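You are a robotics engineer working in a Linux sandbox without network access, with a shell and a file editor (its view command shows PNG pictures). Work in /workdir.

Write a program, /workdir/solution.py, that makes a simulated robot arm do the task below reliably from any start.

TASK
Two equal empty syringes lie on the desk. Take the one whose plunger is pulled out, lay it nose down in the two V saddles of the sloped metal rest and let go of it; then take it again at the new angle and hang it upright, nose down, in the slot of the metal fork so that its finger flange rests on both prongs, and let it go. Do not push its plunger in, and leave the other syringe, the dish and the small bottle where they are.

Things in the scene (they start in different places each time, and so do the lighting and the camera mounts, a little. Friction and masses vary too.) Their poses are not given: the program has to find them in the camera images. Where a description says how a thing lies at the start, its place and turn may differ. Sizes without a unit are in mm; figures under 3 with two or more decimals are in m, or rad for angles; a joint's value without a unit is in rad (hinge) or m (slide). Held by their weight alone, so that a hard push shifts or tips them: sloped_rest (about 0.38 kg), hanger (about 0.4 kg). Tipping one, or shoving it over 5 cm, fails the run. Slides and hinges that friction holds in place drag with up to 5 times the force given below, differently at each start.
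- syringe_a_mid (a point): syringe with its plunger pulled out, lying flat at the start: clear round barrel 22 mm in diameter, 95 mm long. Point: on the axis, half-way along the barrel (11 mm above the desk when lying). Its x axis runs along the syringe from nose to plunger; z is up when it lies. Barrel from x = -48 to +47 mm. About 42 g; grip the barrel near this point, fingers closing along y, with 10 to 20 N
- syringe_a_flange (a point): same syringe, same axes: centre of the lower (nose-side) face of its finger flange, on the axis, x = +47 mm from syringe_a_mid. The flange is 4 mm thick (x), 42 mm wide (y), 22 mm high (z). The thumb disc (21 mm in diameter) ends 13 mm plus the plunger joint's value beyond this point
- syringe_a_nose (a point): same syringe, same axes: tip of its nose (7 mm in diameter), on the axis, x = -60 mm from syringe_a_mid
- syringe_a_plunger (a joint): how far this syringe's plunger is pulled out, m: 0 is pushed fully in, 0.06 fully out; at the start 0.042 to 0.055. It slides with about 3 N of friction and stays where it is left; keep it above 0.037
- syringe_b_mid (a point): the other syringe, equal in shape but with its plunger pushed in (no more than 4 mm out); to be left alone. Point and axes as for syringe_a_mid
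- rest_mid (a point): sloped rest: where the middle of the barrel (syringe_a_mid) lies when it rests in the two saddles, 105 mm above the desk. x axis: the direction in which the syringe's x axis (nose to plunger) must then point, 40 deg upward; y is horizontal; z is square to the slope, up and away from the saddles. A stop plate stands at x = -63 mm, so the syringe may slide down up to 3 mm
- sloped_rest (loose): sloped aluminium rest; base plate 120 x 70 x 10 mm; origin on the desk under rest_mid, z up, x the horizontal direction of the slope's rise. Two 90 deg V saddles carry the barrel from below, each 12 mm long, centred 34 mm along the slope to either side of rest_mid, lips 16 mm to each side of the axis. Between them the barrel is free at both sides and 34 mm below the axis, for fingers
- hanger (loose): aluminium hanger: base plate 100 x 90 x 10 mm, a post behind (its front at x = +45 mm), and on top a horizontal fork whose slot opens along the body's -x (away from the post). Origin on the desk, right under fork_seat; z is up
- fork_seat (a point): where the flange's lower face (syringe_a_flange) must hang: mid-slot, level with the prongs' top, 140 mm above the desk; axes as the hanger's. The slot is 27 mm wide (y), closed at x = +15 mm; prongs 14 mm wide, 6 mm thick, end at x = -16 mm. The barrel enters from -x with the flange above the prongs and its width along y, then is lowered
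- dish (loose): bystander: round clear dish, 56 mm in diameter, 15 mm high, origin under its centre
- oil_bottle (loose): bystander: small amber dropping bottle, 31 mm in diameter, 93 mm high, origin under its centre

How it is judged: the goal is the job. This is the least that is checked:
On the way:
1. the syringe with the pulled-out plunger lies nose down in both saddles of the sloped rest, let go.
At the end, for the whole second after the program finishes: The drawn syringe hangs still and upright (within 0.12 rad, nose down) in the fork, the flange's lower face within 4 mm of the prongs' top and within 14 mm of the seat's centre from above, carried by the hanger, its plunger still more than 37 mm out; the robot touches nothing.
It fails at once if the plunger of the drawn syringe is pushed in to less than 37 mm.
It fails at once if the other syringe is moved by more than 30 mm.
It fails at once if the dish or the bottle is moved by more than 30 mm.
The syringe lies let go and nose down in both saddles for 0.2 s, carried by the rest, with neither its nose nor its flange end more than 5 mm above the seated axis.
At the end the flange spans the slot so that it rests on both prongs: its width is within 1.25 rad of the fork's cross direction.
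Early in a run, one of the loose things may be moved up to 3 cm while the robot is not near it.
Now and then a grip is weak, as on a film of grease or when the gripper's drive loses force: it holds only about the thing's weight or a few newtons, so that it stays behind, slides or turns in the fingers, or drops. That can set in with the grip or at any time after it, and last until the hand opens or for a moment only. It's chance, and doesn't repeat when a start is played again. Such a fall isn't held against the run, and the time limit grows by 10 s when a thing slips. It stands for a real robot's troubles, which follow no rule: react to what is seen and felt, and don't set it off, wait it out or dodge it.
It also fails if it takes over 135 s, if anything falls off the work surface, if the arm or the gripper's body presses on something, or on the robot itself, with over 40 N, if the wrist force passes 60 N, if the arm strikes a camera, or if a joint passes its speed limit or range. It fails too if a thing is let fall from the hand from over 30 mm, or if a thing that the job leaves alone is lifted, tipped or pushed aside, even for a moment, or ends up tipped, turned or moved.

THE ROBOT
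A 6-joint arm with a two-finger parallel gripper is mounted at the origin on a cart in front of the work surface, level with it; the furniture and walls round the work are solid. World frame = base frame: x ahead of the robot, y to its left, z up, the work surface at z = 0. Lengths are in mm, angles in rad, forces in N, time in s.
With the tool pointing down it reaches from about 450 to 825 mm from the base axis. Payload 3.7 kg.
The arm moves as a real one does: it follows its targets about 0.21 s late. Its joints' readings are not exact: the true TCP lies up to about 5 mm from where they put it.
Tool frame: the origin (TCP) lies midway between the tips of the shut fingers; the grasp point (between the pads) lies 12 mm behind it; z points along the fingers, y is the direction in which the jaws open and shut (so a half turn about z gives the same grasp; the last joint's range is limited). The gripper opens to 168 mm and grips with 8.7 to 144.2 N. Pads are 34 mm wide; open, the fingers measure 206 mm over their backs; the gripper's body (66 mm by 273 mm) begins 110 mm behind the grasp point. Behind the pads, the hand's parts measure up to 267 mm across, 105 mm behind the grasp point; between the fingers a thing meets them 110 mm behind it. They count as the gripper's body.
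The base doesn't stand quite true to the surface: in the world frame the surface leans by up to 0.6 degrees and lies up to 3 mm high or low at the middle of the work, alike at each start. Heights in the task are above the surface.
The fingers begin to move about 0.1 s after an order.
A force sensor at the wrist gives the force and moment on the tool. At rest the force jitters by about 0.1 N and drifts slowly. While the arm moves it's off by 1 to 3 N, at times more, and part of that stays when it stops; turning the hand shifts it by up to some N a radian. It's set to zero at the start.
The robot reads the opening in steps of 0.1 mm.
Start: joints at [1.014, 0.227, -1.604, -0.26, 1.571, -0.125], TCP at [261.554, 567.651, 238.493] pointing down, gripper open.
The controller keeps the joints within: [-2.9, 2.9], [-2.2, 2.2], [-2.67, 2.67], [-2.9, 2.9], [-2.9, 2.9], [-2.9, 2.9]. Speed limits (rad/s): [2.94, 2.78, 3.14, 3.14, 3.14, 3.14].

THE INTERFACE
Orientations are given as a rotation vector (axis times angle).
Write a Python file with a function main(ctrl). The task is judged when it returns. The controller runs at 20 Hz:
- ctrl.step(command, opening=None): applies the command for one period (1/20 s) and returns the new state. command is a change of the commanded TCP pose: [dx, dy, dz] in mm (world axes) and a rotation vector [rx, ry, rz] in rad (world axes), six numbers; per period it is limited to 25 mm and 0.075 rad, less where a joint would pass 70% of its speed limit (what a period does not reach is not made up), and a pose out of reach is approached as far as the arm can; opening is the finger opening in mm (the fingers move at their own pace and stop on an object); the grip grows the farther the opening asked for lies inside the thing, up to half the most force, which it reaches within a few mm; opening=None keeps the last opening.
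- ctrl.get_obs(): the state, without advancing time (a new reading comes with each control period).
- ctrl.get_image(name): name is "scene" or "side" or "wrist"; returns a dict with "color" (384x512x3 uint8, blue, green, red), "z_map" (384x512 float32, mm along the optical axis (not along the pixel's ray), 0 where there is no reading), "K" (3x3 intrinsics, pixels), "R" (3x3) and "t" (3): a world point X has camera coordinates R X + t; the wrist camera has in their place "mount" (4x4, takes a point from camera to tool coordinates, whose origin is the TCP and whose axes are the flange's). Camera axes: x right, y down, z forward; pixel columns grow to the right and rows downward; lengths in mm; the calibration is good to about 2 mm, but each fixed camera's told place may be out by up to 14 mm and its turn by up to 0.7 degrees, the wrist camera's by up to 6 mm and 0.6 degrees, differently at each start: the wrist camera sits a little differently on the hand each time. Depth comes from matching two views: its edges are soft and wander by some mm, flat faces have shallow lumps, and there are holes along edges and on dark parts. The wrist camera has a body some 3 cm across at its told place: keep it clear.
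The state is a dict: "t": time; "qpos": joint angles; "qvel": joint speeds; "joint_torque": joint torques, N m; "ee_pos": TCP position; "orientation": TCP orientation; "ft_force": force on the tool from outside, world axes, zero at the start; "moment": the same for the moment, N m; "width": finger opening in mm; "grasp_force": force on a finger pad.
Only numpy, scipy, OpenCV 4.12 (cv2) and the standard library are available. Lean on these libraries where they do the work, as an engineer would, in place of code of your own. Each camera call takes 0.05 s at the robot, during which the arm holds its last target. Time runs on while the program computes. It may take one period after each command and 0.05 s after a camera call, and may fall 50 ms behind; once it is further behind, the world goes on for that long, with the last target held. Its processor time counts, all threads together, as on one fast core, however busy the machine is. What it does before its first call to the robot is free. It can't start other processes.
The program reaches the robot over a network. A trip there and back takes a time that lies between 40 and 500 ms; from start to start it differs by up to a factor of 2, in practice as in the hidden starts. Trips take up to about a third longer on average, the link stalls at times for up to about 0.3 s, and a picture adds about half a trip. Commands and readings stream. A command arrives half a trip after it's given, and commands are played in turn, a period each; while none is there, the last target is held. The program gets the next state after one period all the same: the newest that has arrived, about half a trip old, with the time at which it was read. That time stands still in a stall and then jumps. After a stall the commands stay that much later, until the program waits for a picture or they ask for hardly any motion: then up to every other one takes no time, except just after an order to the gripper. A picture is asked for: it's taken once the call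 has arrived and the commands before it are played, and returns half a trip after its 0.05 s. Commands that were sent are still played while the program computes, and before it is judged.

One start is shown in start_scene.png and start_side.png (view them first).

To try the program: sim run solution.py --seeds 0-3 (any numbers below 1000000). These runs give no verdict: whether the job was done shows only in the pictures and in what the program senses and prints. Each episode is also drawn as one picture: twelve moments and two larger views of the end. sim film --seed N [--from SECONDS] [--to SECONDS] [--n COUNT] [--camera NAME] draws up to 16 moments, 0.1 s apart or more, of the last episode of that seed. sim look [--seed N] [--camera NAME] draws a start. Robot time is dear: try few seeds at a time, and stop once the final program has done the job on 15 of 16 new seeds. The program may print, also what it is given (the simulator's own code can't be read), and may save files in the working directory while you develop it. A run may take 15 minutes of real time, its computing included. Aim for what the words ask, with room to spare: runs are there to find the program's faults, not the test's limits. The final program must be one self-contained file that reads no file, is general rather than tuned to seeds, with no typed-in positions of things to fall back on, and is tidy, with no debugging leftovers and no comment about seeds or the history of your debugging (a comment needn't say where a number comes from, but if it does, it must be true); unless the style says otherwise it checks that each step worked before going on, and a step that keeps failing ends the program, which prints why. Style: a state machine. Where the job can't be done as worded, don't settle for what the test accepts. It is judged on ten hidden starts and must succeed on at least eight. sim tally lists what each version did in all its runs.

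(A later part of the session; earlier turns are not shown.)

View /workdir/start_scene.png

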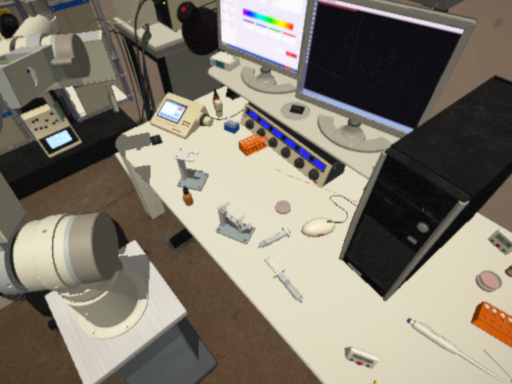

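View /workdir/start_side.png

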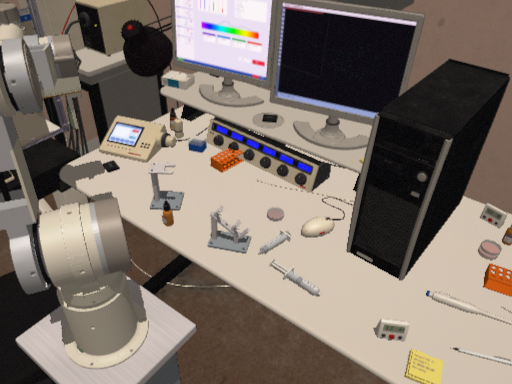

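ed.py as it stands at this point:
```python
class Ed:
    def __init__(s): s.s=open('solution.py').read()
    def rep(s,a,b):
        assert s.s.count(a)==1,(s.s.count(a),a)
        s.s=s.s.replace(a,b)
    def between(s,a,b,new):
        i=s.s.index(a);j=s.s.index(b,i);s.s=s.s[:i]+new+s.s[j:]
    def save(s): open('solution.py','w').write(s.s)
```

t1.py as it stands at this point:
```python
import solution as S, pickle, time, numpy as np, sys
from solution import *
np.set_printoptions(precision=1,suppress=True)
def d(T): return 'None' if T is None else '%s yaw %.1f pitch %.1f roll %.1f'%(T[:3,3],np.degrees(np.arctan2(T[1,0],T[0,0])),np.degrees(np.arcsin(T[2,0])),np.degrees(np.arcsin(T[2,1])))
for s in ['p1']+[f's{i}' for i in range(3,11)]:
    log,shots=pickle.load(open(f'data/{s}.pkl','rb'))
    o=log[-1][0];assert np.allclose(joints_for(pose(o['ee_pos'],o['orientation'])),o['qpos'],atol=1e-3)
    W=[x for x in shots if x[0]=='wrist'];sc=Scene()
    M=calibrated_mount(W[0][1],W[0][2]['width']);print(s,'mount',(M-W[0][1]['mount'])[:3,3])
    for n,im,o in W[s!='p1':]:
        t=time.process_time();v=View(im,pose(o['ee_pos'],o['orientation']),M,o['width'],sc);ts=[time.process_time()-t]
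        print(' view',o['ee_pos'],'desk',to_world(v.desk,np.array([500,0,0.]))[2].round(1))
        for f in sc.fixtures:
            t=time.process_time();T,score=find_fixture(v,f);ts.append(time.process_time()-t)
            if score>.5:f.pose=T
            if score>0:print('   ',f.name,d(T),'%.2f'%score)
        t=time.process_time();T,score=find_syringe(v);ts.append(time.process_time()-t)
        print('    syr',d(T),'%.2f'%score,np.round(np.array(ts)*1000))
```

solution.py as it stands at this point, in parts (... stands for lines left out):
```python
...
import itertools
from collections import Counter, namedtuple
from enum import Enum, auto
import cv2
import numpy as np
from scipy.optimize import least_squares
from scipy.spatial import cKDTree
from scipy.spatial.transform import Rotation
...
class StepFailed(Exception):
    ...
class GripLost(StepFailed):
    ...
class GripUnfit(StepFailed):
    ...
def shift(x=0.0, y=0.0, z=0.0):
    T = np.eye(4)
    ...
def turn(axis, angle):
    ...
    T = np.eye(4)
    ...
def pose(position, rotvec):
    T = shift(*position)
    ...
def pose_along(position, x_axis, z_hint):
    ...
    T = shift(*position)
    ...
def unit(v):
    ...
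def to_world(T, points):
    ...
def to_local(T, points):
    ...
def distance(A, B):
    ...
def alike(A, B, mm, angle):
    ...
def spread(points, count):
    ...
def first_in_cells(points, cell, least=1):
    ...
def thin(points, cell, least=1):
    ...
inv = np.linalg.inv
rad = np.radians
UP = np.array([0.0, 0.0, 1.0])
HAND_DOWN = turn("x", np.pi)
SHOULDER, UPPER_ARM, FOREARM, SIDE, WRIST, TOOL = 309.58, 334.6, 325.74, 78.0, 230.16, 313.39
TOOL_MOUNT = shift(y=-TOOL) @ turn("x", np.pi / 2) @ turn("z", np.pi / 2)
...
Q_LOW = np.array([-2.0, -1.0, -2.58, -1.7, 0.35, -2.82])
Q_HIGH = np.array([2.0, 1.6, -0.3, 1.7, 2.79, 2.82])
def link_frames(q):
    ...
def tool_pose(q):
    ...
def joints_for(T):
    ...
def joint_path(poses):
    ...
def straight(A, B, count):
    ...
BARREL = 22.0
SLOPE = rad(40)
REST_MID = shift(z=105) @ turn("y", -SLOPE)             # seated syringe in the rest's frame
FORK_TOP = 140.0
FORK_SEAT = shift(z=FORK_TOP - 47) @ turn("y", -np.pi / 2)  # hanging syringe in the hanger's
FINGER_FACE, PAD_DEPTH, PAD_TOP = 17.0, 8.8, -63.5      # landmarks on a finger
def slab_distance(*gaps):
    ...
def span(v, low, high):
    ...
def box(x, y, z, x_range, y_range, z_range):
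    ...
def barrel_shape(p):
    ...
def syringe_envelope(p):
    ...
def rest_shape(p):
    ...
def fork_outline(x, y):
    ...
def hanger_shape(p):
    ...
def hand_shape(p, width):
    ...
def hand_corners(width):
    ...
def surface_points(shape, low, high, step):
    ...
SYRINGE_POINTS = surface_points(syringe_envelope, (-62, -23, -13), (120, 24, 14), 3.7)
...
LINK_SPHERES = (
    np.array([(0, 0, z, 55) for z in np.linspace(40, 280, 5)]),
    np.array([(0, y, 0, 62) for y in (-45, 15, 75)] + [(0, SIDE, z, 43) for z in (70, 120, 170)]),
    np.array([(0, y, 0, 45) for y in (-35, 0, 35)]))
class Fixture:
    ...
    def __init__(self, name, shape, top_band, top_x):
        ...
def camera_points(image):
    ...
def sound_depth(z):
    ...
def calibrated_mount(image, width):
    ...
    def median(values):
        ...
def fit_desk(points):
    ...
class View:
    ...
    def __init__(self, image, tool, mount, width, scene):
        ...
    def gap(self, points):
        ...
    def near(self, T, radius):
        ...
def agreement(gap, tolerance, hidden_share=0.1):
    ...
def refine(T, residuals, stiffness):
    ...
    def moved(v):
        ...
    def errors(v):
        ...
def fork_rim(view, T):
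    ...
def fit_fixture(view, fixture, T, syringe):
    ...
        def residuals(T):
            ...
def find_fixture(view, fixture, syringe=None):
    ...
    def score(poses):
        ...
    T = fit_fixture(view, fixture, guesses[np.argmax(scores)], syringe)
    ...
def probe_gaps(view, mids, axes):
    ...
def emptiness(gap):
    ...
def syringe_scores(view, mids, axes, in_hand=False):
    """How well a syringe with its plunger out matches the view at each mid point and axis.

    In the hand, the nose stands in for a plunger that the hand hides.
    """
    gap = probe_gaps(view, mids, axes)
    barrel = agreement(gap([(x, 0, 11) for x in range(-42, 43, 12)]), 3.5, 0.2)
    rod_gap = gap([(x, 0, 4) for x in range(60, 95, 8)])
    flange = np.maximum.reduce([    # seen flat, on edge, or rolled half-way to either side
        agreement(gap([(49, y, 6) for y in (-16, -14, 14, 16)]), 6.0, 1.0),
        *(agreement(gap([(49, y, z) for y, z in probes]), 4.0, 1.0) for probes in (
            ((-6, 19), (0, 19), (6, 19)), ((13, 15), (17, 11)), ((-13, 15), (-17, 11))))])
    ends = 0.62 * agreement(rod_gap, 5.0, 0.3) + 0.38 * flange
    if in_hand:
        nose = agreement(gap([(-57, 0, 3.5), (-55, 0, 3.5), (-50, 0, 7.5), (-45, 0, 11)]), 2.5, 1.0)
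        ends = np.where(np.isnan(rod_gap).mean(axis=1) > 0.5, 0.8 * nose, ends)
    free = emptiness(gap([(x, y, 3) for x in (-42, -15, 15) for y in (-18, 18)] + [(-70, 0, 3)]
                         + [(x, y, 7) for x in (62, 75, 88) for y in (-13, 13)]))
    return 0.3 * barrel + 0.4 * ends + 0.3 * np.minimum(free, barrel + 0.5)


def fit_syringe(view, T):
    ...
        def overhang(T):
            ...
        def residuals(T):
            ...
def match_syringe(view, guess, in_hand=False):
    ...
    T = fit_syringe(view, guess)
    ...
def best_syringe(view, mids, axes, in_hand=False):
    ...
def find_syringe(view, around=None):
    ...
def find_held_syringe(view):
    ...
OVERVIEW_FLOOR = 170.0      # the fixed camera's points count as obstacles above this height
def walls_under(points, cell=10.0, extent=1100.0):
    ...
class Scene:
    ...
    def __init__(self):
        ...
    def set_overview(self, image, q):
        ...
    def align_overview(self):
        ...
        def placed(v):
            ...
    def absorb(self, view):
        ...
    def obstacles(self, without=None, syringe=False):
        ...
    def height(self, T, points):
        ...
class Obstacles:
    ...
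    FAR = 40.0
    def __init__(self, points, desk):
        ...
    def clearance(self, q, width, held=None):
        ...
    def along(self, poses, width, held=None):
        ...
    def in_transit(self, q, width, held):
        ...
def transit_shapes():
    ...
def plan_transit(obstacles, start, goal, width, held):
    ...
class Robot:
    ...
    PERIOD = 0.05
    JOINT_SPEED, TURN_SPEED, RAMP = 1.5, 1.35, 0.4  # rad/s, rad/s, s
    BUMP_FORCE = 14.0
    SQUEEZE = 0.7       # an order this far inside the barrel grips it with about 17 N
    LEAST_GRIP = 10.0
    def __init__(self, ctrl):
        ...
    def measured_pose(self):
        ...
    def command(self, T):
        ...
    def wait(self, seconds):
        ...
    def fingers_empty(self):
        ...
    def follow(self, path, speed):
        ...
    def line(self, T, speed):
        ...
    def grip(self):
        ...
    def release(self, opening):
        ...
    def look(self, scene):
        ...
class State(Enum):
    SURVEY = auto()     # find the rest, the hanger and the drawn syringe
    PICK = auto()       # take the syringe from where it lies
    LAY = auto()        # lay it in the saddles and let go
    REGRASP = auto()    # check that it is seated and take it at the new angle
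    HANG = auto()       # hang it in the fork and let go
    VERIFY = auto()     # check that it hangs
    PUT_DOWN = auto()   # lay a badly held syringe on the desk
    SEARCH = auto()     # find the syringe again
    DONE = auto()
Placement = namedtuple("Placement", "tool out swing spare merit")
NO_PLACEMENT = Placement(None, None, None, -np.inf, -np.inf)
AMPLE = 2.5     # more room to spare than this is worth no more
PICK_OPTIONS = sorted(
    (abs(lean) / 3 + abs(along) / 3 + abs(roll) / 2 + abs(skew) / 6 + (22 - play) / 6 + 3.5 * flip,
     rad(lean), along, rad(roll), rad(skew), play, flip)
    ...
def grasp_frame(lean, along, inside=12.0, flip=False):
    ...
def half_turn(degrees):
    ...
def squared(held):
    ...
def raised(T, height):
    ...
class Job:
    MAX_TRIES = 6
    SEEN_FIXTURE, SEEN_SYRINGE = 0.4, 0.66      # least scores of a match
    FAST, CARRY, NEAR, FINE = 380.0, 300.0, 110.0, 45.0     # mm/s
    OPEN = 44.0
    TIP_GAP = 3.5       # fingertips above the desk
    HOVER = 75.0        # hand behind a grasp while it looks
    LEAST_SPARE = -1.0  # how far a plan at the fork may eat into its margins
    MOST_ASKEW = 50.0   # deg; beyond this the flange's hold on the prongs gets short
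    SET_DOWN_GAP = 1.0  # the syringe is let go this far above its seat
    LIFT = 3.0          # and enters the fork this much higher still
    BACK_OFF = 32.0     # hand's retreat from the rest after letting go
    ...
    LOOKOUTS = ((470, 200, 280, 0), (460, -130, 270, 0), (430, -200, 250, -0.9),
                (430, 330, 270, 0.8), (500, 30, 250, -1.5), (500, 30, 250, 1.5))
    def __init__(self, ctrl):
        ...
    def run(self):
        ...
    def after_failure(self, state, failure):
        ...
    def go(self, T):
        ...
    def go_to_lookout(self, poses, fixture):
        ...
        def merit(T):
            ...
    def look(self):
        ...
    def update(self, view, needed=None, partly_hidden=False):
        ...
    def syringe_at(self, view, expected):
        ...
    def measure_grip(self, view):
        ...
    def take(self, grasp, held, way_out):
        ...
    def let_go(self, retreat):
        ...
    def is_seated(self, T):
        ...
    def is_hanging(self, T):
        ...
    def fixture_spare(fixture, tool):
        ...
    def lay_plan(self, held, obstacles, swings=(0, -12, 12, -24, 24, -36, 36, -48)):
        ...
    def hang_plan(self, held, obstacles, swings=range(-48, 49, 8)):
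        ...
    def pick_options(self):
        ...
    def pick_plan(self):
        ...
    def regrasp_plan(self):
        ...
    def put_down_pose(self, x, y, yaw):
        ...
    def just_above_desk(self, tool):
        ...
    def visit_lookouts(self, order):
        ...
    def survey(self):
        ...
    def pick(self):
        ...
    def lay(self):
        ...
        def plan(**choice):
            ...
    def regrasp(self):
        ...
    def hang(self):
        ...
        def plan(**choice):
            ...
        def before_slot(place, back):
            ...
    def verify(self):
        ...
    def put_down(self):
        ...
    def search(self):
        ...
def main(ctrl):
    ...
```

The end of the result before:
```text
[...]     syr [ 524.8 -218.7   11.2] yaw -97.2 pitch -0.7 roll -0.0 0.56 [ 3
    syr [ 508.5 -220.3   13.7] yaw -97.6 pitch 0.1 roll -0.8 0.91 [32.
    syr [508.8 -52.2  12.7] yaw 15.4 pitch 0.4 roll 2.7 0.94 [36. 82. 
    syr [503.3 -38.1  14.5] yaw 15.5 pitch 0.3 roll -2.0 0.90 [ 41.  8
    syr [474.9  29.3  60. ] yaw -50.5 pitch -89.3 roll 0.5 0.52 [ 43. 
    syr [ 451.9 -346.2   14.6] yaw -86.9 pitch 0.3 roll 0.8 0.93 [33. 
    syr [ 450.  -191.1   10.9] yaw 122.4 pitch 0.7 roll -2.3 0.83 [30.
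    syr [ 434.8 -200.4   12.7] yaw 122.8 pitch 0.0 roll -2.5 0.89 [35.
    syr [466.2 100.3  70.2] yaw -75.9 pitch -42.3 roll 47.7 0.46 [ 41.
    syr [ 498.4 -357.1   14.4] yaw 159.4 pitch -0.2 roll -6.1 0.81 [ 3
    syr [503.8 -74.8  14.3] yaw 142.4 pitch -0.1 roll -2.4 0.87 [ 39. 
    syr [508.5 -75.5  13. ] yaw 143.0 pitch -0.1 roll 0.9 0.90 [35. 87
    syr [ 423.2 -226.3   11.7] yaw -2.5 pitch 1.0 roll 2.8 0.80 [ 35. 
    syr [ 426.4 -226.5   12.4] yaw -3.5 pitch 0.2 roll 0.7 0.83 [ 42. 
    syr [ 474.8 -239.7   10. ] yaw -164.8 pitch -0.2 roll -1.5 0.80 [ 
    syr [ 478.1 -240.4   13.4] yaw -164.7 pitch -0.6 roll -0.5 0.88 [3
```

```bash
cd /workdir; python3 - <<'E'
from ed import *
e=Ed()
e.rep('''    ends = 0.62 * agreement(rod_gap, 5.0, 0.3) + 0.38 * flange
''','''    rod = agreement(rod_gap, 5.0, 0.3)
    ends = 0.62 * rod + 0.38 * flange - 0.5 * (rod < 0.4)   # only the rod tells the two apart
''')
e.save()
E
export OPENBLAS_NUM_THREADS=1;python3 t1.py | grep syr| awk '{for(i=1;i<=NF;i++)if($i=="roll")printf "%s ",$(i+2)}'; echo
mk(){ (cat solution.py; sed "s/^FAULT=None/$1/" hooks.py) > dev.py; }
mk "FAULT=(lambda j:j._st=='regrasp' and j.robot.gripping and distance(j.robot.target,j.scene.syringe)>22,12,30.)"; sim run dev.py --seeds 18| grep -v -e '^ *rest' -e '^ *hanger'
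mk "FAULT=(lambda j:j._st=='lay' and j.held is not None and distance(j.robot.target,j.scene.rest.pose@REST_MID)<55,12,30.)"; sim run dev.py --seeds 19| grep -v -e '^ *rest' -e '^ *hanger'; awk 'length>105{print FILENAME":"NR": "length}' solution.py
```

```text
0.26 0.26 0.27 0.23 0.95 0.13 0.12 0.43 0.38 0.91 0.91 0.91 0.36 0.91 0.94 0.90 0.36 0.93 0.83 0.89 0.27 0.81 0.87 0.90 0.80 0.83 0.80 0.88 
seed 18: ran (79.98 s, 4.68 s of it while the program computed)
  peaks (forces smoothed over 0.04 s; joint_speed as a share of its limit): {'wrist_N': 4.54, 'joint_speed': 0.47}
  printed:
       0.0 s  SURVEY
       7.4 s  PICK
            held [ 0.7 -0.1 -7.5] yaw 0.6 pitch -0.5 roll -1.0 score 0.93 F 16.7 w 21.75 op 21.30
      15.7 s  LAY
            held [ 0.8 -0.3 -7.3] yaw 0.6 pitch -0.3 roll -0.9 score 0.87 F 16.7 w 21.75 op 21.30
            held [ 0.5 -0.2 -7.4] yaw 0.2 pitch -0.4 roll -1.3 score 0.88 F 16.7 w 21.75 op 21.30
      25.3 s  REGRASP
            in rest [-3.6 -1.1  0.1] yaw -0.3 pitch 0.4 roll 3.0
       FAULT injected
      33.9 s  REGRASP: the syringe is not in the hand
      33.9 s  SEARCH
            in rest [-5.7 -2.9  3.1] yaw 3.3 pitch -4.4 roll 41.1
      36.6 s  PICK
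            held [ -4.9  -0.3 -12.5] yaw 0.7 pitch -0.3 roll -37.7 score 0.90 F 16.6 w 21.75 op 21.30
      45.3 s  LAY
            held [ -4.9  -0.4 -12.6] yaw 1.1 pitch -0.3 roll -37.4 score 0.97 F 16.1 w 21.75 op 21.30
      48.7 s  LAY: the rest is not recognised
      48.7 s  LAY
            held [ -4.8  -0.2 -12.6] yaw 0.9 pitch -0.4 roll -37.4 score 0.89 F 16.1 w 21.75 op 21.30
            held [ -4.9  -0.4 -12.6] yaw 1.0 pitch -0.2 roll -37.6 score 0.93 F 16.1 w 21.75 op 21.30
      56.6 s  REGRASP
            in rest [-2.3 -0.9 -1.3] yaw -0.1 pitch -0.1 roll -0.8
            held [ -1.2  -0.2 -15.3] yaw 0.6 pitch -21.1 roll -10.7 score 0.94 F 16.0 w 21.61 op 21.30
      65.8 s  HANG
            held [ -1.3  -0.3 -15.3] yaw 0.4 pitch -21.3 roll -10.2 score 0.95 F 16.1 w 21.61 op 21.30
            held [ -1.3  -0.3 -15.3] yaw 0.5 pitch -21.3 roll -11.1 score 0.96 F 16.1 w 21.61 op 21.30
            held [ -1.4  -0.3 -15.2] yaw 0.2 pitch -21.2 roll -9.9 score 0.96 F 16.1 w 21.61 op 21.30
      77.1 s  VERIFY
            in fork [47.2 -0.3  0.4] yaw -0.3 pitch 0.3 roll -21.0
      78.4 s  done: the syringe hangs in the fork
    data/r_0e49.pkl
    max force {'survey': 3.5, 'pick': 3.1, 'lay': 4.2, 'regrasp': 5.4, 'search': 0.4, 'hang': 3.8, 'verify': 1.4} max grip 17.0
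seed 18 drawn, picture: /workdir/pics/film_34_18.png
1 run
seed 19: stopped at 21.04 s: the program stopped with an error, or used up its computing time (21.04 s, 0.97 s of it while the program computed)
  peaks (forces smoothed over 0.04 s; joint_speed as a share of its limit): {'wrist_N': 4.17, 'joint_speed': 0.41}
  printed:
    Traceback (most recent call last):
      File "/workdir/dev.py", line 1445, in main
        try: j.run()
             ~~~~~^^
      File "/workdir/dev.py", line 958, in run
        state = handlers[state]()
      File "/workdir/dev.py", line 1440, in w
        def w(s): s._st=n;return f(s)
                                 ~^^^
      File "/workdir/dev.py", line 1266, in lay
        self.measure_grip(self.look())
        ~~~~~~~~~~~~~~~~~^^^^^^^^^^^^^
      File "/workdir/dev.py", line 1424, in mg
        _mg(s,v);print('        held',_d(s.held),'score %.2f'%syringe_scores(v,s.scene.syringe[None,:3,3],s.scene.syringe[None,:3,0],True)[0],'F %.1f w %.2f op %.2f'%(s.robot.obs['grasp_force'],s.robot.obs['width'],s.robot.opening))
        ~~~^^^^^
      File "/workdir/dev.py", line 1032, in measure_grip
        between_pads = np.hypot(*to_local(T, to_world(view.tool, -18 * UP))[1:]) < 18
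                                 ~~~~~~~~^^^^^^^^^^^^^^^^^^^^^^^^^^^^^^^^^^
      File "/workdir/dev.py", line 74, in to_local
        return (points - T[:3, 3]) @ T[:3, :3]
                         ~^^^^^^^
    TypeError: 'NoneType' object is not subscriptable
       0.0 s  SURVEY
       7.0 s  PICK
            held [ 0.1 -0.4 -8. ] yaw 0.2 pitch -0.7 roll -0.3 score 0.90 F 16.7 w 21.75 op 21.30
      14.8 s  LAY
            held [ 0.2 -0.4 -8. ] yaw 0.5 pitch -0.5 roll -0.4 score 0.88 F 16.7 w 21.75 op 21.30
       FAULT injected
    data/r_3fb3.pkl
    max force {'survey': 5.4, 'pick': 4.4, 'lay': 3.2} max grip 17.0
seed 19 drawn, picture: /workdir/pics/film_35_19.png
1 run
solution.py:1101: 107
solution.py:1356: 107
```

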